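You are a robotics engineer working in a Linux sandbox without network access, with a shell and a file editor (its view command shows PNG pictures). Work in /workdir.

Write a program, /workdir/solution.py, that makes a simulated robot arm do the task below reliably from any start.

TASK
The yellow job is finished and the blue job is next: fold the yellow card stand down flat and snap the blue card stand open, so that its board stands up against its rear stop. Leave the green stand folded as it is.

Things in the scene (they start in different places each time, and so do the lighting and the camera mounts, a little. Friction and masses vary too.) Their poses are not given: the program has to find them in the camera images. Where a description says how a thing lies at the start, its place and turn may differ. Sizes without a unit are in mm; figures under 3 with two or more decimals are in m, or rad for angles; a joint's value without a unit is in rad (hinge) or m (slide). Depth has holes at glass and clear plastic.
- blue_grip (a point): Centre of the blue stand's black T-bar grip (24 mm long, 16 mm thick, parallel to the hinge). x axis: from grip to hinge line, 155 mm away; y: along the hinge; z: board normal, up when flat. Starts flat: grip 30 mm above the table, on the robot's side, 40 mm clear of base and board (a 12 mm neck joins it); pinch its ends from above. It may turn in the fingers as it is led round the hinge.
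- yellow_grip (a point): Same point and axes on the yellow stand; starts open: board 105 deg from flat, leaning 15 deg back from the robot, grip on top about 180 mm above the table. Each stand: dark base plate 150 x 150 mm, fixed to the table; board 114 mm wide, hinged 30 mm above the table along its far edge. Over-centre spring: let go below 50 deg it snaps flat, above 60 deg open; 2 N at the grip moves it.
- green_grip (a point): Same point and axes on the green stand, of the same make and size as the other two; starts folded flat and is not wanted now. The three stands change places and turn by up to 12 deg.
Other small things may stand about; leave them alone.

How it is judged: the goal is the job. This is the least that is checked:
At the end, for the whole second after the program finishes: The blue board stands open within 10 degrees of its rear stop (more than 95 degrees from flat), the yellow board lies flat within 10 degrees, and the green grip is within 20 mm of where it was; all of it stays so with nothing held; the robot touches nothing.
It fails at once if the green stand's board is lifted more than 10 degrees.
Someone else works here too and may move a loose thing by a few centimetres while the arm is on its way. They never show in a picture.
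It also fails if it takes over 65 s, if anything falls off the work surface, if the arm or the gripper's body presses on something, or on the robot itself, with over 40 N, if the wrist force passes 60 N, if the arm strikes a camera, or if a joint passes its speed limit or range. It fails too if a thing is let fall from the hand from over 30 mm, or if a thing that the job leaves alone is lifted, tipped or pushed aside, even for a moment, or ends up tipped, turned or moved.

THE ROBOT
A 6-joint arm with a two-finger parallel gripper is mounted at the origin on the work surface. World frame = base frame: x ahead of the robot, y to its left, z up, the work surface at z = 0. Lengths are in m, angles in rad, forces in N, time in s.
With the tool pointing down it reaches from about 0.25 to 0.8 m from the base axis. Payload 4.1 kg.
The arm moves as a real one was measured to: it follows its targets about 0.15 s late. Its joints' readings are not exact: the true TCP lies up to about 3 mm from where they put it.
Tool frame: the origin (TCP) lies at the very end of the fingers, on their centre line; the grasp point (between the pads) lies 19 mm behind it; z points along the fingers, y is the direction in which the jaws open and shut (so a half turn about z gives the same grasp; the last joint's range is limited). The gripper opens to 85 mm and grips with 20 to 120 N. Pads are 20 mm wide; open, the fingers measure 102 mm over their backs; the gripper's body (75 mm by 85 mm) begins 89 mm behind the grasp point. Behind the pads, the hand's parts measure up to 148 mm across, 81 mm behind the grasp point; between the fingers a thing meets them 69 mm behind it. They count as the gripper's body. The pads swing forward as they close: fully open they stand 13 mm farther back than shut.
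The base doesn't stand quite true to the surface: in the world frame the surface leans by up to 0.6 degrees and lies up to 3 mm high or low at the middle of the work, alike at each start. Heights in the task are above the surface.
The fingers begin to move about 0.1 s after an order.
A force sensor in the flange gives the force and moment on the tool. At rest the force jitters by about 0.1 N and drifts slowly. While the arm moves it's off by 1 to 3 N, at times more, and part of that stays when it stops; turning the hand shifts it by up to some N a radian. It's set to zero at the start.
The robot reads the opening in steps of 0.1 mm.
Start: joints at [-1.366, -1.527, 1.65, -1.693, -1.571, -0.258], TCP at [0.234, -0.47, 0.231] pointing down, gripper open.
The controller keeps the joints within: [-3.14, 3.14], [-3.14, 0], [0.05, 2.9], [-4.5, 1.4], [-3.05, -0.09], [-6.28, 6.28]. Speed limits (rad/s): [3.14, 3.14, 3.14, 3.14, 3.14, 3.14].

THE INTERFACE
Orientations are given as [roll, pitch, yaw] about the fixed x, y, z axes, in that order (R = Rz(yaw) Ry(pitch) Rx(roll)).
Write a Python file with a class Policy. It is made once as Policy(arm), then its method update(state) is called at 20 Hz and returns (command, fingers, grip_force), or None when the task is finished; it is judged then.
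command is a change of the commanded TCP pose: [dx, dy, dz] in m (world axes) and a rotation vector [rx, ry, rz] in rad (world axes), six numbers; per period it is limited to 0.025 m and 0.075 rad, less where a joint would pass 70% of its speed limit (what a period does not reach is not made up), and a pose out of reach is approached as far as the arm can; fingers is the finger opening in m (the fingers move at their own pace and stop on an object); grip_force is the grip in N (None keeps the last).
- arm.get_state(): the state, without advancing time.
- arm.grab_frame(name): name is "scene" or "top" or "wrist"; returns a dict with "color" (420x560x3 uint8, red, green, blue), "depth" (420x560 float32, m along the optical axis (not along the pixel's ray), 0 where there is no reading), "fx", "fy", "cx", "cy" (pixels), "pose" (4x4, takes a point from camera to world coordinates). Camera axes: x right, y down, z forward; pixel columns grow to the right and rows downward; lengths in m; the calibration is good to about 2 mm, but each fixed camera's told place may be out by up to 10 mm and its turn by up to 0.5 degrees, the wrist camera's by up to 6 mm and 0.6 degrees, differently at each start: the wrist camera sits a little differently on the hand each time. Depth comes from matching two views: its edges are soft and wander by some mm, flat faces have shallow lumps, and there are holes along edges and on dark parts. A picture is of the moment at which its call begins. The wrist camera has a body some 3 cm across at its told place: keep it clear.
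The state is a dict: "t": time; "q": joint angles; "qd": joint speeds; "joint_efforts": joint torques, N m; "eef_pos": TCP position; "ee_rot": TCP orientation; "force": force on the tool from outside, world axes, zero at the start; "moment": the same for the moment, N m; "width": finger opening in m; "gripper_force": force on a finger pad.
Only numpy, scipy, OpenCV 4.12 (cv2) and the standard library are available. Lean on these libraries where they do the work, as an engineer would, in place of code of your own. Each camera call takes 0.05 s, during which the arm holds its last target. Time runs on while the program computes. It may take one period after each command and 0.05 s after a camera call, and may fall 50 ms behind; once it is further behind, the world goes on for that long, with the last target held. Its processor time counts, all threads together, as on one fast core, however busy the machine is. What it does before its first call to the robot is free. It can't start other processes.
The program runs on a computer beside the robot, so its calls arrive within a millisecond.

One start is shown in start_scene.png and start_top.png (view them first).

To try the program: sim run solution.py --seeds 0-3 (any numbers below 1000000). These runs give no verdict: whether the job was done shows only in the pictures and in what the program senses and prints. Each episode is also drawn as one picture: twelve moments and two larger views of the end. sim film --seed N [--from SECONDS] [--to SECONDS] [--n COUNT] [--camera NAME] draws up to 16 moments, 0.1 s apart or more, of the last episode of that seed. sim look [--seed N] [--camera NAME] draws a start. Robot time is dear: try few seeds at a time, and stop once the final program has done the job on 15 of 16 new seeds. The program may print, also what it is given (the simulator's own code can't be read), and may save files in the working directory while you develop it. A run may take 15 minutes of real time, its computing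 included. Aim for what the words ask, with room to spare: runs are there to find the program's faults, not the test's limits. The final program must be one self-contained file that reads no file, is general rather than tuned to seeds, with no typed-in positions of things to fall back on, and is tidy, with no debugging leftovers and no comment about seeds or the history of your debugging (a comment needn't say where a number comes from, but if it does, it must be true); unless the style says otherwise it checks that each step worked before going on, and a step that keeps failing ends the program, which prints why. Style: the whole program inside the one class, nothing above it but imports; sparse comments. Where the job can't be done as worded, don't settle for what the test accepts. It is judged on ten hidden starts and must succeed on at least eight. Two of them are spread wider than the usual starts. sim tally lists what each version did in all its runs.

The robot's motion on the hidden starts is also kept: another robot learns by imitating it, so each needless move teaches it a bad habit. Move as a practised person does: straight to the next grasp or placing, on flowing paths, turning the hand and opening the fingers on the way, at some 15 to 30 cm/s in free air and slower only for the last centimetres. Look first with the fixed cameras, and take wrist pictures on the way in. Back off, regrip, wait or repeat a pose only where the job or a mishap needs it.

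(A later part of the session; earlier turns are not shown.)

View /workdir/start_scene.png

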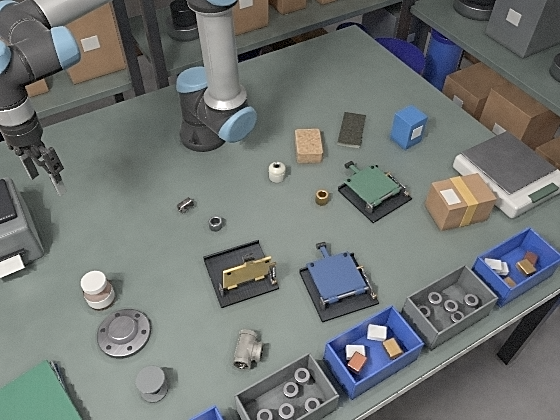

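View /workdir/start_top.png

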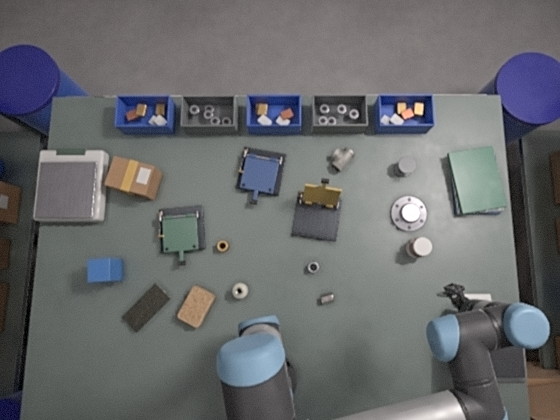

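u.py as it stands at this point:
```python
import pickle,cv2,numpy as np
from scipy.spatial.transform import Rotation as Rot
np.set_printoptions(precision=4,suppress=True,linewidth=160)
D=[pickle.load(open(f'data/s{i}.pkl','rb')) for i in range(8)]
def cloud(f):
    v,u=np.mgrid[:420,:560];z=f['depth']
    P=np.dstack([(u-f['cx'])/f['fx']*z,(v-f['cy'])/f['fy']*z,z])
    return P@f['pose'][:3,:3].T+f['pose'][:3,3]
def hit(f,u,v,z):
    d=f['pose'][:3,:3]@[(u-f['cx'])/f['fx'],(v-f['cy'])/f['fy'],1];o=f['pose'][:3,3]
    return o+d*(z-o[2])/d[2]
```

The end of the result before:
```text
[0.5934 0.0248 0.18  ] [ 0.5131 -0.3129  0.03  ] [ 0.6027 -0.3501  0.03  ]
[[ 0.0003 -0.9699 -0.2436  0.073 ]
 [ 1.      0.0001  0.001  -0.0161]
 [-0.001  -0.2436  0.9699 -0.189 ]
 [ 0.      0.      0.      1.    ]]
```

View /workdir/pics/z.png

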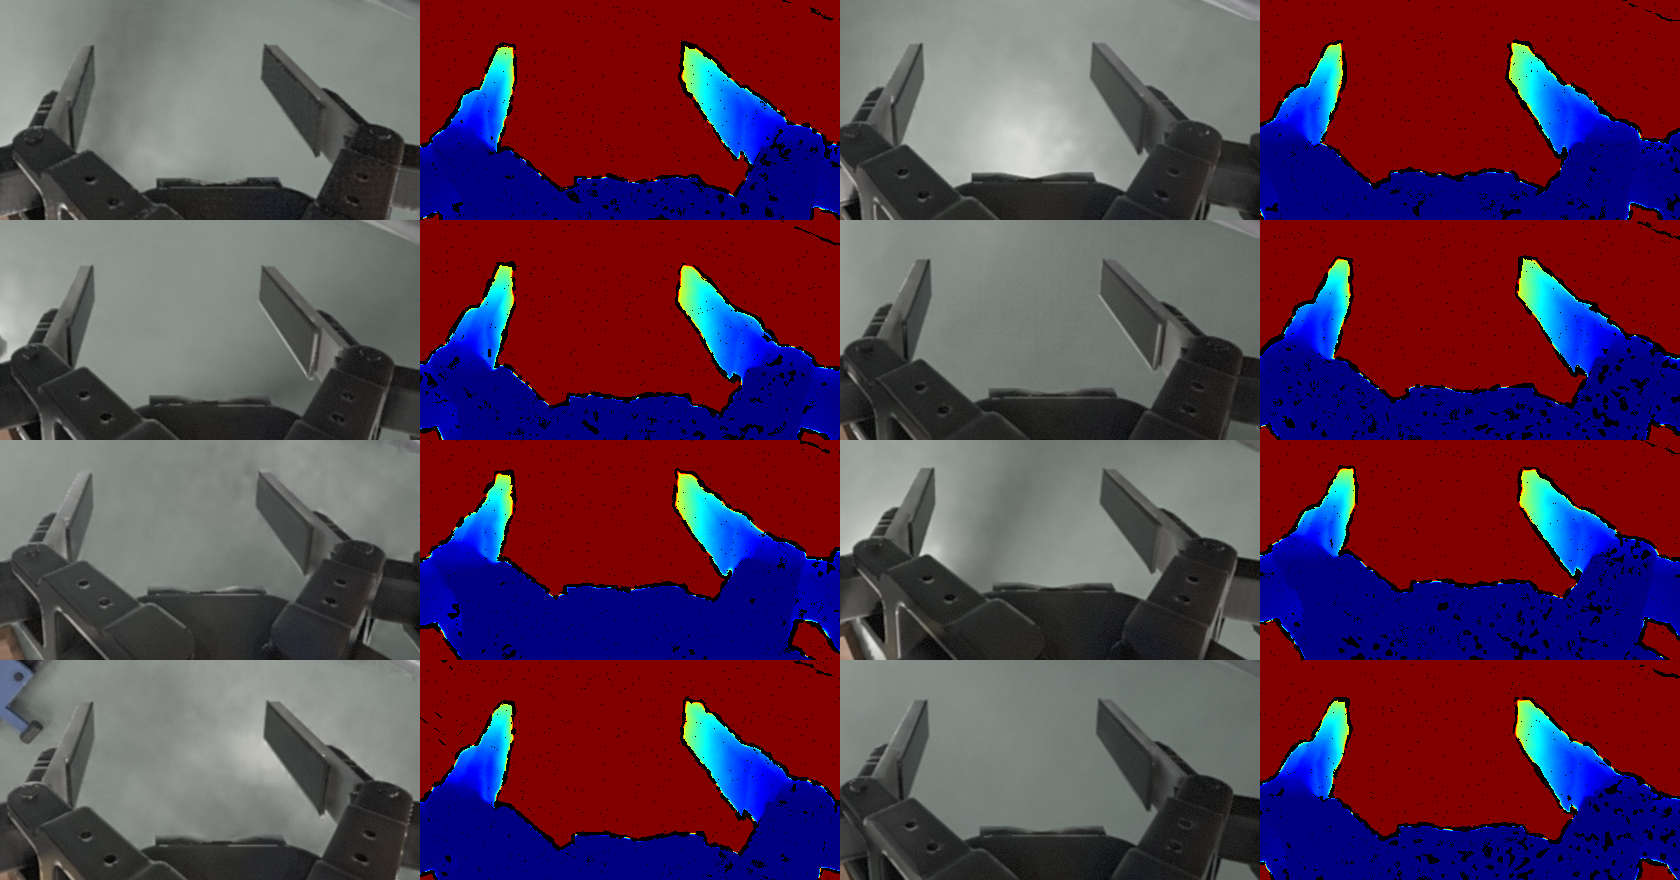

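```bash
cd /workdir; cat > survey.py <<'E'
import pickle, numpy as np
from scipy.spatial.transform import Rotation as Rot
class Policy:
    def __init__(s, arm): s.arm=arm; s.g=s.run()
    def update(s, st):
        s.st=st; return next(s.g,None)
    def run(s):
        p=s.st['eef_pos'].copy(); y=s.st['ee_rot'][2]; out=[]
        for q,yy,w in [((.513,-.313,.2),-.38,.05),((.513,-.313,.12),-.38,.05),((.513,-.313,.07),-.38,.05),((.48,-.08,.26),.1,.05),((.54,.008,.25),.31,.05),((.593,.025,.25),.31,.05),((.593,.025,.21),.31,.05)]:
            q=np.array(q);n=int(np.linalg.norm(q-p)/.012)+6
            u=np.diff((1-np.cos(np.linspace(0,np.pi,n+1)))/2)
            for a in u: yield np.r_[(q-p)*a,0,0,(yy-y)*a],w,20
            p,y=q,yy
            for i in range(8): yield np.zeros(6),w,20
            f=s.arm.grab_frame('wrist');f['state']=s.st;out.append(f);print(s.st['eef_pos']-p,s.st['force'],s.st['width'])
        pickle.dump(out,open('/workdir/data/survey.pkl','wb'))
E
sim run survey.py --seeds 0; python - <<'E'
from u import *
S=pickle.load(open('data/survey.pkl','rb'));ims=[]
for f in S:
    P=cloud(f);top=.06 if len(ims)<3 else .22
    h=cv2.applyColorMap(np.clip((P[...,2]+.01)/top*255,0,255).astype('u1'),cv2.COLORMAP_JET);h[f['depth']==0]=0
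    ims.append(np.vstack([f['color'][...,::-1],h]))
cv2.imwrite('pics/z.png',np.vstack([np.hstack(ims[1:4]),np.hstack(ims[4:])]))
E
```

View /workdir/pics/z.png

```text
seed 0: ran (10.35 s)
  peaks (forces smoothed over 0.04 s; joint_speed as a share of its limit): {'wrist_N': 1.02, 'joint_speed': 0.19}
  printed:
    [-3.61190715e-05 -1.48713060e-05 -1.01722112e-05] [-4.96463544 -1.05847813 -0.12137323] 0.050042
    [-5.35948206e-06  9.39845706e-06  7.42001582e-05] [-4.55424242 -0.75410433  0.16776919] 0.050042
    [-7.11195433e-06 -3.88142724e-06  4.52193120e-05] [-5.23979704 -0.60717281  0.13717403] 0.050042
    [ 1.68828968e-05 -4.15934365e-05 -2.39801100e-05] [-6.63713341 -3.21691648 -0.27878923] 0.050042
    [-4.53500249e-05 -6.93158627e-05  3.64041440e-06] [-8.26743503 -4.61829368 -0.21889022] 0.050042
    [-7.00888528e-05 -3.05399175e-05 -1.20062745e-05] [-7.74701221 -4.05430877  0.11048257] 0.050042
    [-8.98626978e-06  4.10874451e-06  5.06960065e-05] [-7.81421776 -4.30995988  0.30886335] 0.050042
seed 0 drawn, picture: /workdir/pics/film_9_0.png
1 run
```

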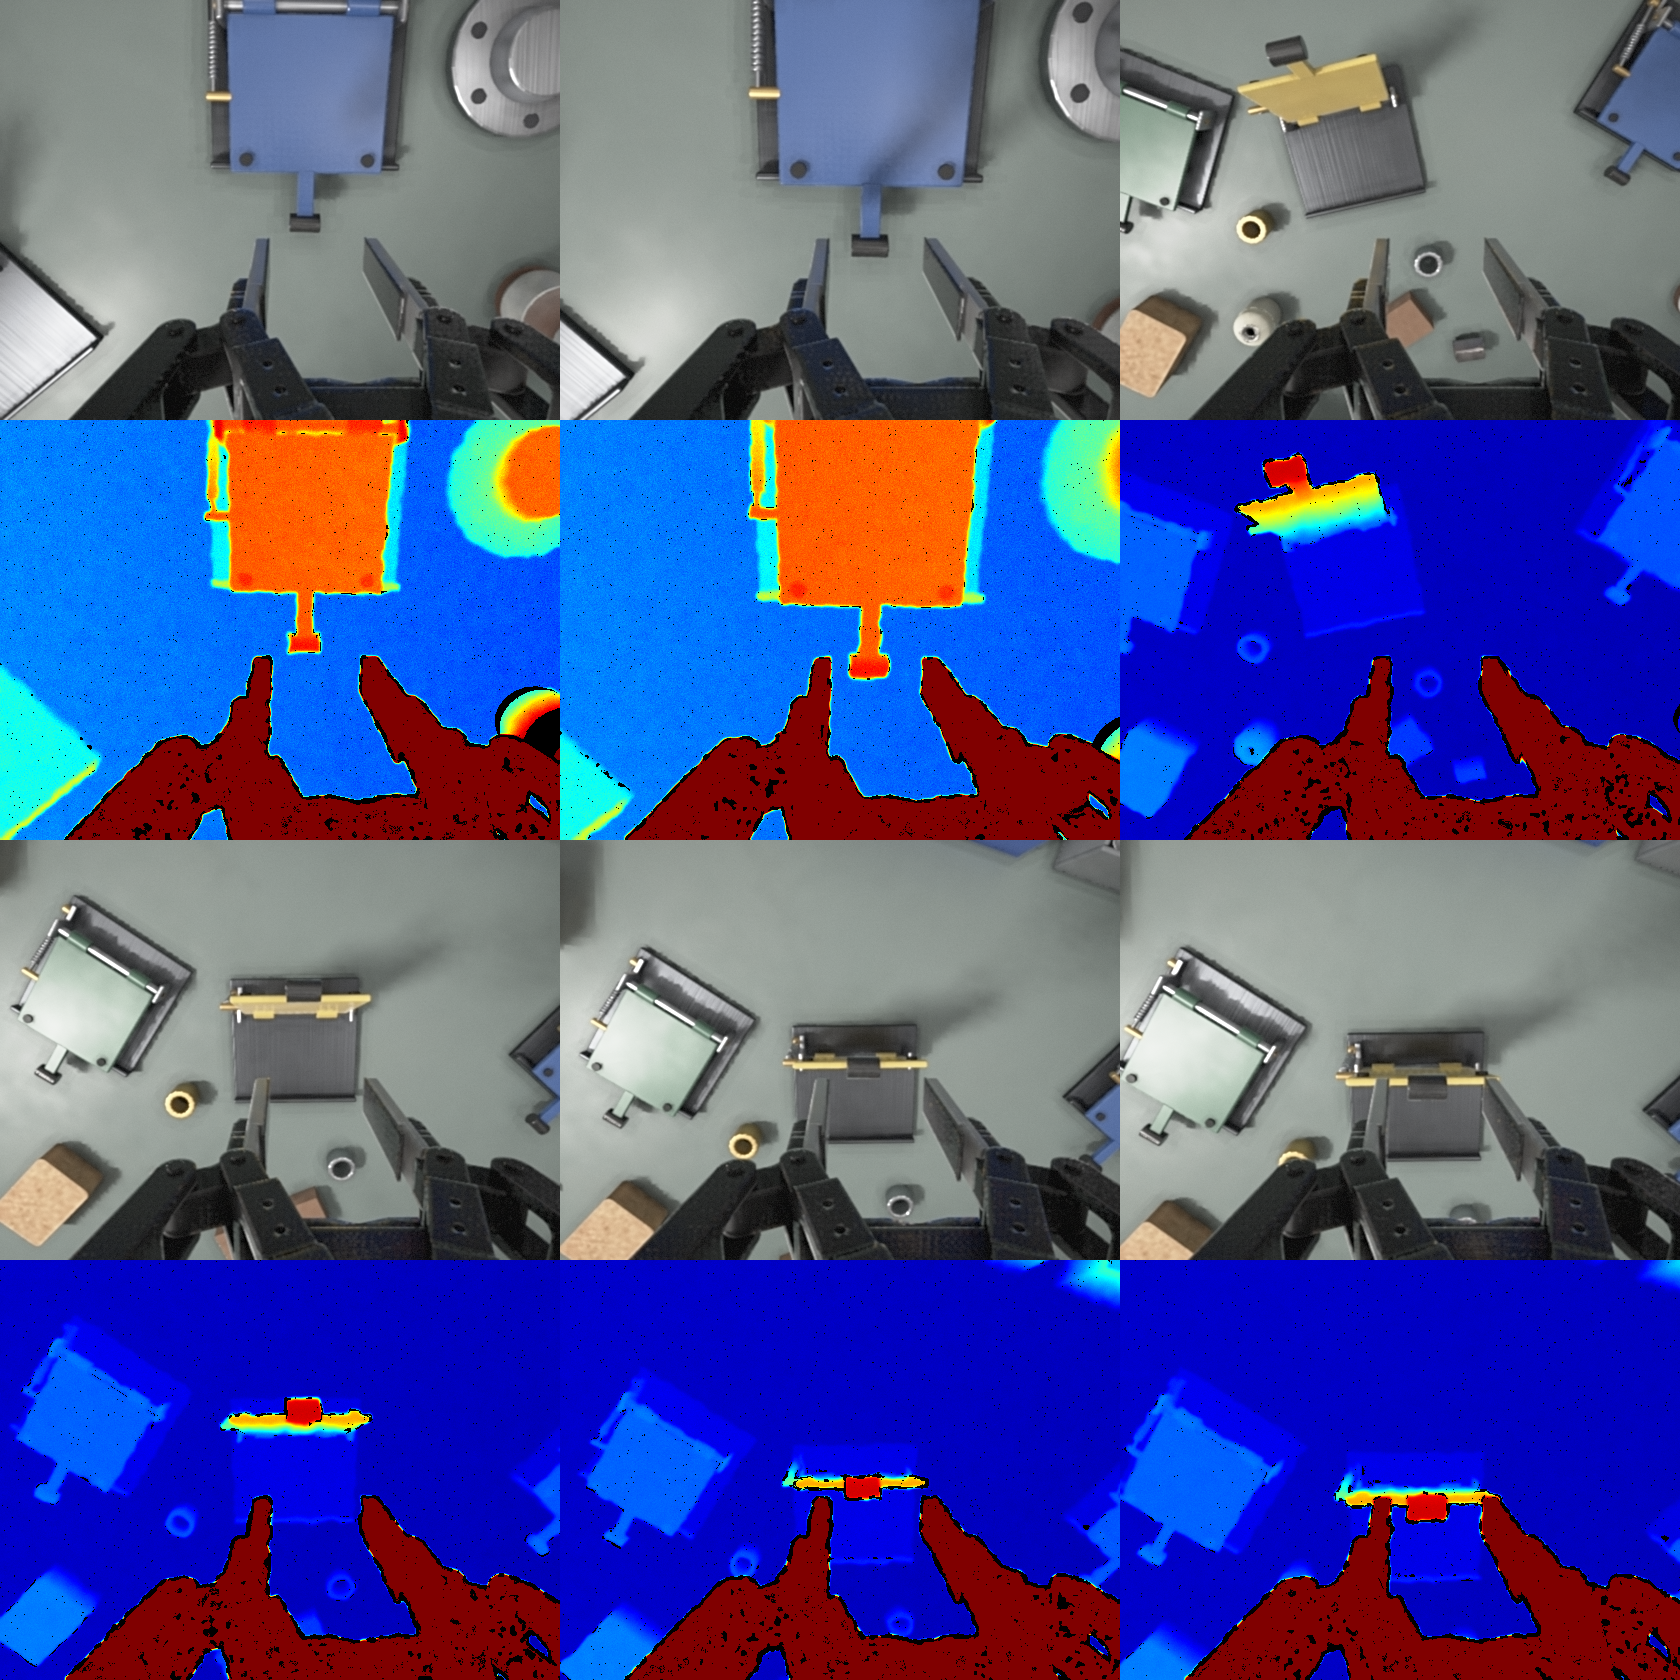

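```bash
cd /workdir; python - <<'E'
from u import *
S=pickle.load(open('data/survey.pkl','rb'))
f=S[1];P=cloud(f);print('board z',np.median(P[60:140,260:360,2]),'table',np.median(P[190:230,240:280,2]),np.median(P[190:230,335:360,2]),'bar',np.percentile(P[215:230,293:317,2],[50,90]))
zb=np.median(P[60:140,260:360,2]);R=Rot.from_euler('z',-.38).as_matrix();g=hit(f,304.5,222,zb-.003)
for uv in [(231,171),(381,171),(227,13),(393,14),(305,6),(290,222),(320,222)]: print(uv,(hit(f,*uv,zb)-g)@R)
def tool(f,s):
    return (cloud(f)-s['eef_pos'])@Rot.from_euler('xyz',s['ee_rot']).as_matrix()
ims=[]
for d in D:
    f=d['wrist'];T=tool(f,d['state']);z=f['depth']
    ok=(z>0)&(cv2.morphologyEx(z,cv2.MORPH_GRADIENT,np.ones((3,3)))<.008)
    Q=T[ok&(T[...,2]<.01)&(T[...,2]>-.05)];o=[]
    for s in(-1,1):
        q=Q[Q[:,1]*s>0];o.append([np.percentile(q[:,0],90),np.median(q[:,1]),np.percentile(q[:,2],98)])
    o=np.array(o)*1e3;print(o.mean(0),o[1]-o[0],len(Q))
    im=np.zeros((250,800,3),'u1')
    for q in Q*4000:
        im[int(-q[2]+30),int(q[1]+230)]=255; im[int(-q[2]+30),int(q[0]+(550 if q[1]<0 else 700))]=255
    ims.append(im)
cv2.imwrite('pics/z.png',np.vstack([np.hstack(ims[i:i+2]) for i in range(0,8,2)]))
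for i,pts in {0:[(373,191),(260,197),(120,187),(107,187),(97,248),(300,200)],1:[(243,185),(340,183)],2:[(150,235),(226,181)],5:[(350,203),(140,196)],6:[(370,250),(196,222)]}.items():
    print(i,[tuple(int(x) for x in cv2.cvtColor(D[i]['top']['color'],cv2.COLOR_RGB2HSV)[v,u]) for u,v in pts],[tuple(int(x)-128 for x in cv2.cvtColor(D[i]['top']['color'],cv2.COLOR_RGB2LAB)[v,u,1:]) for u,v in pts])
E
```

View /workdir/pics/z.png

```text
board z 0.036910808278536766 table 0.004060446137670759 0.003637991604310442 bar [0.0405 0.0419]
(231, 171) [0.041 0.056 0.003]
(381, 171) [ 0.0411 -0.0567  0.003 ]
(227, 13) [0.1495 0.055  0.003 ]
(393, 14) [ 0.149  -0.0578  0.003 ]
(305, 6) [0.1539 0.0021 0.003 ]
(290, 222) [0.0009 0.0115 0.003 ]
(320, 222) [ 0.0009 -0.0119  0.003 ]
[  7.0393   1.1766 -21.5258] [-0.3652 87.3446  1.0528] 1523
[  8.2392  -4.0795 -22.829 ] [-0.3465 85.6836  0.9541] 1544
[  6.3293   0.6081 -20.043 ] [-0.4013 86.5049  1.2088] 1616
[ 10.2918  -0.1657 -21.6168] [-0.0034 87.0337  0.8865] 1608
[ 11.6656  -0.1808 -17.044 ] [-0.1219 86.3653  0.5802] 1765
[ 14.2677   1.485  -18.2066] [-0.733  86.5895  2.0647] 1836
[  9.6829   1.4028 -23.2217] [-0.071  87.3344  0.7797] 1430
[ 10.0702  -1.524  -21.2368] [ 0.3424 86.3337  1.2105] 1619
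0 [(111, 108, 166), (21, 130, 188), (19, 119, 240), (13, 94, 223), (108, 100, 224), (64, 12, 144)] [(5, -29), (1, 39), (6, 41), (12, 25), (1, -30), (-4, 2)]
1 [(110, 107, 183), (23, 128, 203)] [(5, -30), (-2, 43)]
2 [(114, 53, 173), (18, 131, 117)] [(4, -16), (5, 24)]
5 [(111, 120, 142), (23, 130, 183)] [(6, -28), (-1, 39)]
6 [(112, 74, 135), (19, 128, 176)] [(3, -17), (4, 34)]
```

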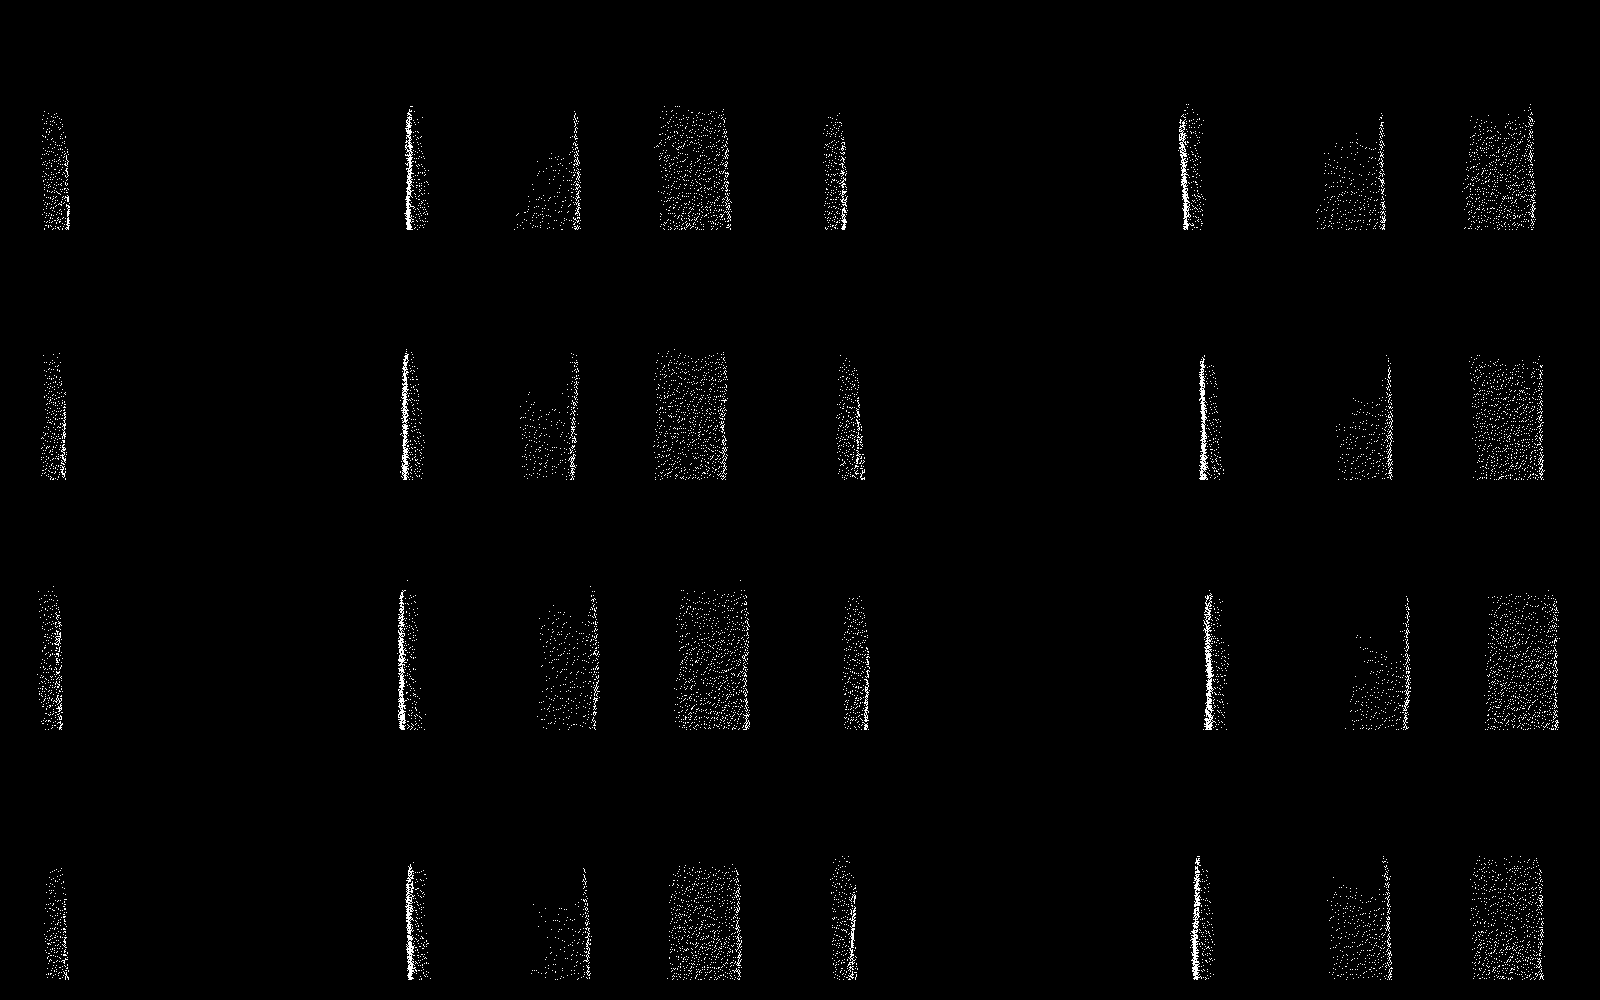

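```bash
cd /workdir; cat > solution.py <<'E'
import cv2
import numpy as np
from scipy.interpolate import BSpline
from scipy.ndimage import map_coordinates
from scipy.optimize import minimize
from scipy.spatial.transform import Rotation


class Policy:
    """Folds the yellow stand, then opens the blue one, leading each T-bar round its hinge.

    A stand's frame has its origin at the middle of the hinge, x from the flat grip to the hinge, z up.
    """

    DT = 0.05
    UP = np.array([0.0, 0.0, 1.0])
    FLAT, OPEN = 0.0, np.radians(105)
    JOBS = (("yellow", OPEN, FLAT), ("blue", FLAT, OPEN))
    RADIUS = 0.155
    HINGE_HEIGHT = 0.030
    BAR_LENGTH = 0.024
    BITE = 0.014  # TCP below the bar's axis
    JAWS = 0.044
    GRIP_FORCE = 30.0
    CLEARANCE = 0.10
    SPEED, SWING_SPEED, ACCEL = 0.28, 0.18, 0.7
    TRIES = 3

    class Failed(Exception):
        pass

    def __init__(self, arm):
        self.arm = arm
        self.state = arm.get_state()
        self.pos = np.array(self.state["eef_pos"], float)
        self.rot = Rotation.from_euler("xyz", self.state["ee_rot"])
        self.fingers = self.JAWS
        self.camera_error = np.zeros(3)
        self.steps = self.run()

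    def update(self, state):
        self.state = state
        try:
            return next(self.steps, None)
        except self.Failed as why:
            print(f"Stopped: {why}")
            return None

    # The job

    def run(self):
        self.calibrate_wrist()
        stands = yield from self.survey()
        for (colour, start, end), (hinge, yaw) in zip(self.JOBS, stands):
            yield from self.flip(colour, hinge, yaw, start, end)
        yield from self.rise(0.06)
        yield from self.hold(3)
        print("Done: the yellow stand is flat and the blue stand is open.")

    def survey(self):
        stands = {}
        for camera in ("top", "top", "scene"):
            frame = self.arm.grab_frame(camera)
            for colour, angle, _ in self.JOBS:
                stands[colour] = stands.get(colour) or self.find_stand(frame, colour, angle)
            if all(stands.values()):
                return list(stands.values())
            yield from self.hold(1)
        raise self.Failed("stand not found: " + ", ".join(c for c in stands if not stands[c]))

    def flip(self, colour, hinge, yaw, start, end):
        for _ in range(self.TRIES):
            try:
                bar = yield from self.approach(hinge + self.spoke(yaw, start), yaw, start)
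                hinge = bar - self.spoke(yaw, start)
                tare = yield from self.pinch()
                yield from self.swing(yaw, start, end, tare)
                yield from self.release()
                if self.find_bar(hinge + self.spoke(yaw, end), yaw, end) is None:
                    raise self.Failed("the board is not seen at its stop")
                return
            except self.Failed as why:
                print(f"{colour} stand: {why}")
            yield from self.release()
            lookout = hinge + self.spoke(yaw, self.FLAT) / 2 + (self.RADIUS + 0.06) * self.UP
            yield from self.follow([self.pos, np.r_[self.pos[:2], lookout[2]], lookout], self.facing(yaw))
            yield from self.hold(3)
            if self.find_bar(hinge + self.spoke(yaw, end), yaw, end) is not None:
                return
        raise self.Failed(f"the {colour} stand failed {self.TRIES} times")

    def approach(self, bar, yaw, angle):
        """Arches over to the bar, steering by a wrist picture on the way down. Returns where the bar is."""
        goal = bar - self.BITE * self.UP
        height = max(self.pos[2], goal[2] + self.CLEARANCE)
        leave, arrive = np.r_[self.pos[:2], height], np.r_[goal[:2], height]
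        bend = (arrive - leave) * 0.18 / max(np.linalg.norm(arrive - leave), 0.40)
        corners = [self.pos, leave, leave + bend, arrive - bend, arrive, goal]
        seen, shift, tare = None, np.zeros(3), self.state["force"]
        for pos, rot, left in self.path(corners, self.facing(yaw)):
            if seen is None and left < 0.11:
                seen = self.find_bar(bar, yaw, angle)
                tare = self.state["force"]
                if seen is None and left < 0.045:
                    raise self.Failed("the wrist camera does not see the grip")
            while seen is not None:
                miss = seen - bar - shift
                shift += self.limit(0.4 * miss, 0.005)
                if left > 0.03 or np.linalg.norm(miss) < 0.004:
                    break
                yield self.command(pos + shift, rot)
            if seen is not None and np.linalg.norm(self.state["force"] - tare) > 12:
                raise self.Failed("the fingers met something on the way down")
            yield self.command(pos + shift, rot)
        return seen

    def pinch(self):
        """Closes on the bar's ends, giving way sideways. Returns the force read with the hand free."""
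        tare = self.state["force"]
        self.fingers = 0.0
        for _ in range(30):
            before = self.state["width"]
            yield self.command(self.pos + self.give(self.state["force"] - tare))
            if self.holding() and abs(self.state["width"] - before) < 0.0005:
                return tare
            if self.state["width"] < self.BAR_LENGTH / 2:
                break
        raise self.Failed("the fingers did not close on the grip")

    def swing(self, yaw, start, end, tare):
        """Leads the bar to just short of its stop; the spring seats it."""
        centre = self.pos - self.spoke(yaw, start)
        for s in self.profile(abs(end - start) * self.RADIUS - 0.002, self.SWING_SPEED):
            load = self.state["force"] - tare
            if not self.holding():
                raise self.Failed("the grip slipped from the fingers")
            if np.linalg.norm(load) > 35:
                raise self.Failed("the board resists")
            centre += self.give(load)
            yield self.command(centre + self.spoke(yaw, start + np.sign(end - start) * s / self.RADIUS))
        yield from self.hold(1)

    def release(self):
        self.fingers = self.JAWS
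        for _ in range(30):
            if self.state["width"] > self.JAWS - 0.006:
                return
            yield from self.hold(1)
        raise self.Failed("the fingers did not open")

    def holding(self):
        return abs(self.state["width"] - self.BAR_LENGTH) < 0.004

    # Motion

    def command(self, pos, rot=None):
        move = self.limit(pos - self.pos, 0.024)
        turn = np.zeros(3) if rot is None else self.limit((rot * self.rot.inv()).as_rotvec(), 0.074)
        self.pos = self.pos + move
        self.rot = Rotation.from_rotvec(turn) * self.rot
        return np.r_[move, turn], self.fingers, self.GRIP_FORCE

    def hold(self, periods):
        for _ in range(periods):
            yield self.command(self.pos)

    def rise(self, height):
        yield from self.follow(np.linspace(self.pos, self.pos + height * self.UP, 3), self.rot)

    def follow(self, corners, end_rot):
        for pos, rot, _ in self.path(corners, end_rot):
            yield self.command(pos, rot)

    def path(self, corners, end_rot):
        """Position, orientation and distance left, period by period, along a spline inside the corners."""
        knots = np.r_[0, 0, np.linspace(0, 1, len(corners) - 1), 1, 1]
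        spline = BSpline(knots, np.array(corners), 2)
        u = np.linspace(0, 1, 300)
        along = np.r_[0, np.cumsum(np.linalg.norm(np.diff(spline(u), axis=0), axis=1))]
        length = along[-1]
        turn = (end_rot * self.rot.inv()).as_rotvec()
        turn_length = max(length - 0.06, length / 2, 1e-3)
        s = self.profile(length, min(self.SPEED, 0.9 * turn_length / (np.linalg.norm(turn) + 1e-6)))
        turned = np.sin(np.pi / 2 * np.minimum(s / turn_length, 1)) ** 2
        rots = [Rotation.from_rotvec(share * turn) * self.rot for share in turned]
        return zip(spline(np.interp(s, along, u)), rots, length - s)

    def profile(self, length, speed):
        """Distance covered at each period; it brakes more gently than it starts."""
        s = np.linspace(0, max(length, 1e-6), 400)
        mid = (s[1:] + s[:-1]) / 2
        v = np.minimum(speed, np.sqrt(self.ACCEL * np.minimum(2 * mid, s[-1] - mid)))
        t = np.r_[0, np.cumsum(np.diff(s) / v)]
        return np.interp(np.linspace(0, t[-1], int(np.ceil(t[-1] / self.DT)) + 1)[1:], t, s)

    def give(self, load):
        """A small step with the load, beyond what the spring and the sensor's error explain."""
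        return self.limit(5e-5 * (load - self.limit(load, 5.0)), 0.001)

    def spoke(self, yaw, angle):
        """From the hinge to the bar."""
        return self.RADIUS * np.array([-np.cos(angle) * np.cos(yaw), -np.cos(angle) * np.sin(yaw), np.sin(angle)])

    @staticmethod
    def facing(yaw):
        return Rotation.from_euler("xyz", [np.pi, 0, yaw])

    @staticmethod
    def limit(vector, most):
        return vector * most / max(np.linalg.norm(vector), most)

    # Vision

    def calibrate_wrist(self):
        """Takes the wrist camera's mounting error from where it sees the fully open pads."""
        frame = self.arm.grab_frame("wrist")
        depth = frame["depth"]
        smooth = cv2.morphologyEx(depth, cv2.MORPH_GRADIENT, np.ones((3, 3), np.uint8)) < 0.008
        points = self.to_tool(self.unproject(frame, *np.nonzero(smooth & (depth > 0) & (depth < 0.22))), self.state)
        points = points[(points[:, 2] > -0.05) & (points[:, 2] < 0) & (abs(points[:, 1]) < 0.06)]
        pads = [points[points[:, 1] < 0], points[points[:, 1] > 0]]
        if min(map(len, pads)) > 100:
            marks = [[np.percentile(p[:, 0], 90), np.median(p[:, 1]), np.percentile(p[:, 2], 98)] for p in pads]
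            self.camera_error = self.limit(np.mean(marks, axis=0) - [0.010, 0, -0.021], 0.008)

    def find_stand(self, frame, colour, angle):
        """Hinge and yaw of the stand whose board has this colour and angle, or None."""
        points = self.unproject(frame, *np.indices(frame["depth"].shape)[:, ::3, ::3])
        near = (frame["depth"][::3, ::3] > 0) & (np.hypot(points[..., 0], points[..., 1]) < 0.9)
        table = self.fit_table(points[near])
        height = points[..., 2] - table(points)
        tint = cv2.cvtColor(frame["color"], cv2.COLOR_RGB2LAB)[..., 2].astype(np.float32)
        tint -= np.median(tint[::3, ::3][near & (abs(height) < 0.005)])
        tint = cv2.GaussianBlur(tint if colour == "yellow" else -tint, (0, 0), 0.7)

        def on_board(yaw, out, across):
            face = 0.003 if angle == self.FLAT else -0.003
            local = np.stack(np.broadcast_arrays(-out, across, face), -1).reshape(-1, 3)
            return Rotation.from_euler("yz", [angle, yaw]).apply(local)

        def cover(samples):
            rows, cols, depth = self.pixels(frame, samples)
            return ((tint[rows, cols] > 8) & (abs(frame["depth"][rows, cols] - depth) < 0.02)).mean(-1)

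        # Try each coloured point at the right height as the middle of the board, at every heading.
        middle = 0.06
        centres = points[near & (tint[::3, ::3] > 8) & (abs(height - 0.033 - middle * np.sin(angle)) < 0.014)]
        if not len(centres):
            return None
        edge, normal = self.outline()
        face = np.meshgrid(np.linspace(0.025, 0.10, 5), np.linspace(-0.048, 0.048, 6))
        guesses = []
        for yaw in np.radians(np.arange(-84, 85, 6)):
            hinges = centres - on_board(yaw, middle, 0.0)
            hinges[:, 2] = table(hinges) + self.HINGE_HEIGHT
            score = cover(hinges[:, None] + on_board(yaw, *face))
            score -= cover(hinges[:, None] + on_board(yaw, *(edge + 0.009 * normal)[::3].T))
            guesses.append((score.max(), *hinges[score.argmax()], yaw))
        score, x, y, z, yaw = max(guesses)
        if score < 0.65:
            return None

        def mismatch(pose):
            samples = on_board(pose[2], *np.vstack([edge + 0.004 * normal, edge - 0.004 * normal]).T)
            values = map_coordinates(tint, self.project(frame, samples + [*pose[:2], z])[:2], order=1)
            return values[:len(edge)].mean() - values[len(edge):].mean()

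        simplex = [x, y, yaw] + np.vstack([np.zeros(3), np.diag([0.004, 0.004, 0.06])])
        x, y, yaw = minimize(mismatch, simplex[0], method="Nelder-Mead",
                             options={"initial_simplex": simplex, "xatol": 5e-4, "fatol": 0.01}).x
        return np.array([x, y, self.HINGE_HEIGHT]), yaw

    def find_bar(self, guess, yaw, angle):
        """Centre of the T-bar near the guess, from a wrist picture, or None."""
        state = self.arm.get_state()
        frame = self.arm.grab_frame("wrist")
        pose = np.array(frame["pose"])
        pose[:3, 3] -= Rotation.from_euler("xyz", state["ee_rot"]).apply(self.camera_error)
        frame = dict(frame, pose=pose)

        # A millimetre grid in the stand's frame, marked where something lies at the bar's height.
        x, y = np.mgrid[-55:56, -55:56] * 0.001
        grid = guess + np.dstack([x, y, 0 * x]) @ Rotation.from_euler("z", yaw).as_matrix().T
        rows, cols, _ = self.pixels(frame, grid)
        points = self.unproject(frame, rows, cols)
        tool = self.to_tool(points, state)
        hand = (tool[..., 2] < 0.004) & (abs(tool[..., 1]) > state["width"] / 2 - 0.003)
        level = ~hand & (abs(points[..., 2] - guess[2] - 0.005) < 0.016)

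        x, y = np.mgrid[-20:21, -20:21]
        bar = (abs(x) <= 8) & (abs(y) <= 12)
        neck = (x > 0) & (abs(y) <= 6) & (angle == self.FLAT)
        image, shape = (cv2.GaussianBlur(m.astype(np.float32), (0, 0), 1.5) for m in (level, bar | neck))
        _, score, _, (j, i) = cv2.minMaxLoc(cv2.matchTemplate(image, shape, cv2.TM_CCOEFF_NORMED))
        window = np.s_[i:i + 41, j:j + 41]
        top = points[window][bar & level[window], 2]
        if score < 0.65 or len(top) < 0.4 * bar.sum():
            return None
        ray = grid[i + 20, j + 20] - pose[:3, 3]
        return pose[:3, 3] + ray * (np.median(top) - 0.0065 - pose[2, 3]) / ray[2]

    @staticmethod
    def outline():
        """Points (out from the hinge, across) on the free edges of board and neck, and their outward normals."""
        edge, normal = [], []
        for side in (-1, 1):
            for a, b, n, count in (((0.015, 0.057), (0.110, 0.057), (0, 1), 20),
                                   ((0.114, 0.012), (0.114, 0.054), (1, 0), 14),
                                   ((0.120, 0.006), (0.142, 0.006), (0, 1), 6)):
                edge.append(np.linspace(a, b, count) * [1, side])
                normal.append(np.tile(n, (count, 1)) * [1, side])
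        return np.vstack(edge), np.vstack(normal)

    @staticmethod
    def fit_table(points):
        """The table's height under given points, as this camera sees it."""
        basis = np.c_[points[:, :2], np.ones(len(points))]
        plane = np.zeros(3)
        for band in (0.035, 0.015, 0.008, 0.005):
            on = abs(points[:, 2] - basis @ plane) < band
            plane = np.linalg.lstsq(basis[on], points[on, 2], rcond=None)[0]
        return lambda p: p[..., :2] @ plane[:2] + plane[2]

    @staticmethod
    def to_tool(points, state):
        return (points - state["eef_pos"]) @ Rotation.from_euler("xyz", state["ee_rot"]).as_matrix()

    @staticmethod
    def unproject(frame, rows, cols):
        z = frame["depth"][rows, cols]
        local = np.stack([(cols - frame["cx"]) / frame["fx"] * z, (rows - frame["cy"]) / frame["fy"] * z, z], -1)
        return local @ frame["pose"][:3, :3].T + frame["pose"][:3, 3]

    @staticmethod
    def project(frame, points):
        x, y, z = np.moveaxis((points - frame["pose"][:3, 3]) @ frame["pose"][:3, :3], -1, 0)
        return y / z * frame["fy"] + frame["cy"], x / z * frame["fx"] + frame["cx"], z

    def pixels(self, frame, points):
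        rows, cols, z = self.project(frame, points)
        last_row, last_col = np.subtract(frame["depth"].shape, 1)
        return np.rint(rows).clip(0, last_row).astype(int), np.rint(cols).clip(0, last_col).astype(int), z
E
cat > mk.py <<'E'
s=open('solution.py').read()
s=s.replace("        if score < 0.65:\n","        print(' stand',colour,'score %.2f yaw0 %.0f n %d'%(score,np.degrees(yaw),len(centres)))\n        if score < 0.65:\n")
s=s.replace("        if score < 0.65 or","        print(' bar t %.2f score %.2f fill %.2f'%(state['t'],score,len(top)/bar.sum()),'off',i-35,j-35,'dz %.1f'%((np.median(top)-.0065-guess[2])*1e3),'yaw %.1f r %.3f'%(np.degrees(yaw),np.hypot(*guess[:2])),'tool',np.round(self.to_tool(grid[i+20,j+20],state)*1e3,1)); self.frames.append((frame,state,guess,yaw,angle))\n        if score < 0.65 or")
s=s.replace("class Policy:","class P0:")
s+='''
import pickle
class Policy(P0):
    def __init__(s,arm):
        s.frames=[];s.log=[];super().__init__(arm)
    def find_stand(s,f,c,a):
        s.top=f;return super().find_stand(f,c,a)
    def update(s,st):
        r=super().update(st)
        g=s.steps;n=[]
        while g is not None and hasattr(g,'gi_code'): n.append(g.gi_code.co_name);g=g.gi_yieldfrom
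        s.log.append((n[2] if len(n)>2 else n[-1],st,s.pos.copy()))
        if r is None:
            k=int(abs(s.top['pose'][0,3])*1e7);print(' log',k,'t0 %.2f'%s.log[1][1]['t'],'cam',np.round(s.camera_error*1e3,1))
            pickle.dump((s.log,s.frames,s.top),open(f'/workdir/data/l{k}.pkl','wb'))
        return r
'''
open('dbg.py','w').write(s)
E
python mk.py; cat > off.py <<'E'
from u import *
import time,dbg
class A:
    def get_state(s): return s.st
    def grab_frame(s,n): return s.f
a=A();a.st=D[0]['state'];p=dbg.Policy(a)
for i,d in enumerate(D):
  for c,an,_ in p.JOBS:
    for cam in('top','scene'):
        t=time.process_time();r=p.find_stand(d[cam],c,an)
        print(i,cam,c,r and (r[0],round(np.degrees(r[1]),1),round(np.hypot(*(r[0]+p.spoke(r[1],p.OPEN))[:2]),3)),round(time.process_time()-t,2))
a.f=D[0]['wrist'];p.calibrate_wrist()
S=pickle.load(open('data/survey.pkl','rb'))
R=[p.find_stand(D[0]['top'],c,an) for c,an,_ in p.JOBS]
for k,f in enumerate(S):
    (h,y),an=(R[1],0) if k<3 else (R[0],p.OPEN)
    a.f=f;a.st=f['state'];print(p.find_bar(h+p.spoke(y,an),y,an))
E
OMP_NUM_THREADS=1 python off.py | paste - - | sed 's/np.float64//g'
```

```text
 stand yellow score 1.00 yaw0 18 n 148	0 top yellow (array([0.5601, 0.015 , 0.03  ]), (17.2), (0.599)) 0.12
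 stand yellow score 0.66 yaw0 -18 n 165	0 scene yellow (array([-0.6191, -0.0967,  0.03  ]), (-21.9), (0.593)) 0.02
 stand blue score 0.96 yaw0 -24 n 205	0 top blue (array([ 0.6463, -0.3685,  0.03  ]), (-23.4), (0.784)) 0.02
 stand blue score 1.00 yaw0 -24 n 402	0 scene blue (array([ 0.641 , -0.3686,  0.03  ]), (-23.6), (0.779)) 0.03
 stand yellow score 0.97 yaw0 -6 n 141	1 top yellow (array([ 0.6002, -0.2109,  0.03  ]), (-10.0), (0.676)) 0.02
 stand yellow score 0.90 yaw0 -6 n 184	1 scene yellow (array([ 0.6032, -0.2197,  0.03  ]), (-10.5), (0.682)) 0.02
 stand blue score 0.89 yaw0 30 n 210	1 top blue (array([0.669 , 0.1196, 0.03  ]), (35.9), (0.716)) 0.02
 stand blue score 1.00 yaw0 42 n 370	1 scene blue (array([0.684 , 0.1055, 0.03  ]), (35.1), (0.728)) 0.03
 stand yellow score 0.97 yaw0 18 n 142	2 top yellow (array([0.6217, 0.124 , 0.03  ]), (13.2), (0.674)) 0.02
 stand yellow score 0.76 yaw0 -18 n 204	2 scene yellow (array([-0.6282, -0.0876,  0.03  ]), (-26.6), (0.602)) 0.02
 stand blue score 0.93 yaw0 0 n 200	2 top blue (array([0.5154, 0.3892, 0.03  ]), (5.4), (0.68)) 0.02
 stand blue score 1.00 yaw0 6 n 301	2 scene blue (array([0.5106, 0.3968, 0.03  ]), (5.2), (0.681)) 0.02
 stand yellow score 0.97 yaw0 -12 n 138	3 top yellow (array([ 0.5498, -0.273 ,  0.03  ]), (-21.9), (0.654)) 0.02
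 stand yellow score 1.00 yaw0 -24 n 189	3 scene yellow (array([ 0.5452, -0.2675,  0.03  ]), (-17.8), (0.647)) 0.02
 stand blue score 0.96 yaw0 0 n 196	3 top blue (array([ 0.675 , -0.0661,  0.03  ]), (-0.1), (0.718)) 0.02
 stand blue score 1.00 yaw0 0 n 402	3 scene blue (array([ 0.6817, -0.0611,  0.03  ]), (-0.2), (0.724)) 0.03
 stand yellow score 1.00 yaw0 18 n 135	4 top yellow (array([ 0.5886, -0.0292,  0.03  ]), (9.6), (0.629)) 0.02
 stand yellow score 0.66 yaw0 -30 n 181	4 scene yellow (array([-0.6293, -0.1263,  0.03  ]), (-33.9), (0.614)) 0.02
 stand blue score 0.93 yaw0 -6 n 216	4 top blue (array([0.6349, 0.167 , 0.03  ]), (-2.7), (0.695)) 0.02
 stand blue score 1.00 yaw0 0 n 344	4 scene blue (array([0.6354, 0.1658, 0.03  ]), (-2.7), (0.695)) 0.03
 stand yellow score 0.97 yaw0 0 n 148	5 top yellow (array([0.5584, 0.3936, 0.03  ]), (4.0), (0.718)) 0.02
 stand yellow score 0.79 yaw0 -6 n 196	5 scene yellow (array([-0.633 , -0.1493,  0.03  ]), (-14.0), (0.615)) 0.03
 stand blue score 0.96 yaw0 18 n 193	5 top blue (array([ 0.5984, -0.2606,  0.03  ]), (16.2), (0.684)) 0.02
 stand blue score 1.00 yaw0 12 n 401	5 scene blue (array([ 0.6023, -0.2648,  0.03  ]), (17.1), (0.689)) 0.03
 stand yellow score 1.00 yaw0 12 n 146	6 top yellow (array([0.4728, 0.209 , 0.03  ]), (11.9), (0.556)) 0.02
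 stand yellow score 0.76 yaw0 12 n 183	6 scene yellow (array([-0.6456, -0.1087,  0.03  ]), (14.2), (0.615)) 0.02
 stand blue score 1.00 yaw0 -18 n 218	6 top blue (array([ 0.4641, -0.3546,  0.03  ]), (-15.3), (0.621)) 0.02
 stand blue score 1.00 yaw0 -18 n 345	6 scene blue (array([ 0.4719, -0.3533,  0.03  ]), (-15.1), (0.627)) 0.02
 stand yellow score 0.97 yaw0 18 n 133	7 top yellow (array([ 0.5611, -0.0672,  0.03  ]), (14.7), (0.603)) 0.02
 stand yellow score 0.75 yaw0 12 n 187	7 scene yellow (array([ 0.5516, -0.056 ,  0.03  ]), (11.3), (0.593)) 0.02
 stand blue score 1.00 yaw0 -18 n 210	7 top blue (array([ 0.5926, -0.3901,  0.03  ]), (-19.1), (0.748)) 0.02
 stand blue score 1.00 yaw0 -18 n 453	7 scene blue (array([ 0.5904, -0.3836,  0.03  ]), (-18.8), (0.743)) 0.03
 stand yellow score 1.00 yaw0 18 n 148	 stand blue score 0.96 yaw0 -24 n 205
 bar t 2.00 score 0.99 fill 0.92 off -1 -2 dz 2.1 yaw -23.4 r 0.590 tool [-11.6  -0.3 170. ]	[ 0.5028 -0.3085  0.0321]
 bar t 3.05 score 0.99 fill 0.93 off -1 -2 dz 2.1 yaw -23.4 r 0.590 tool [-11.6  -0.3  90.1]	[ 0.503  -0.3086  0.0321]
 bar t 4.00 score 0.99 fill 0.96 off -2 -2 dz 3.0 yaw -23.4 r 0.590 tool [-12.6  -0.3  40. ]	[ 0.5026 -0.3083  0.033 ]
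 bar t 6.00 score 0.97 fill 0.92 off -14 6 dz 4.2 yaw 17.2 r 0.599 tool [113.6 -97.7  80.3]	[0.5828 0.0272 0.1839]
 bar t 7.15 score 0.97 fill 0.86 off -15 2 dz 4.2 yaw 17.2 r 0.599 tool [46.5 -2.4 70.3]	[0.5839 0.0247 0.1839]
 bar t 8.10 score 0.98 fill 0.86 off -15 2 dz 4.3 yaw 17.2 r 0.599 tool [-9.1 -2.3 70.3]	[0.5848 0.025  0.184 ]
 bar t 9.00 score 0.99 fill 0.92 off -15 2 dz 4.5 yaw 17.2 r 0.599 tool [-9.2 -2.3 30.3]	[0.5851 0.0252 0.1842]
```

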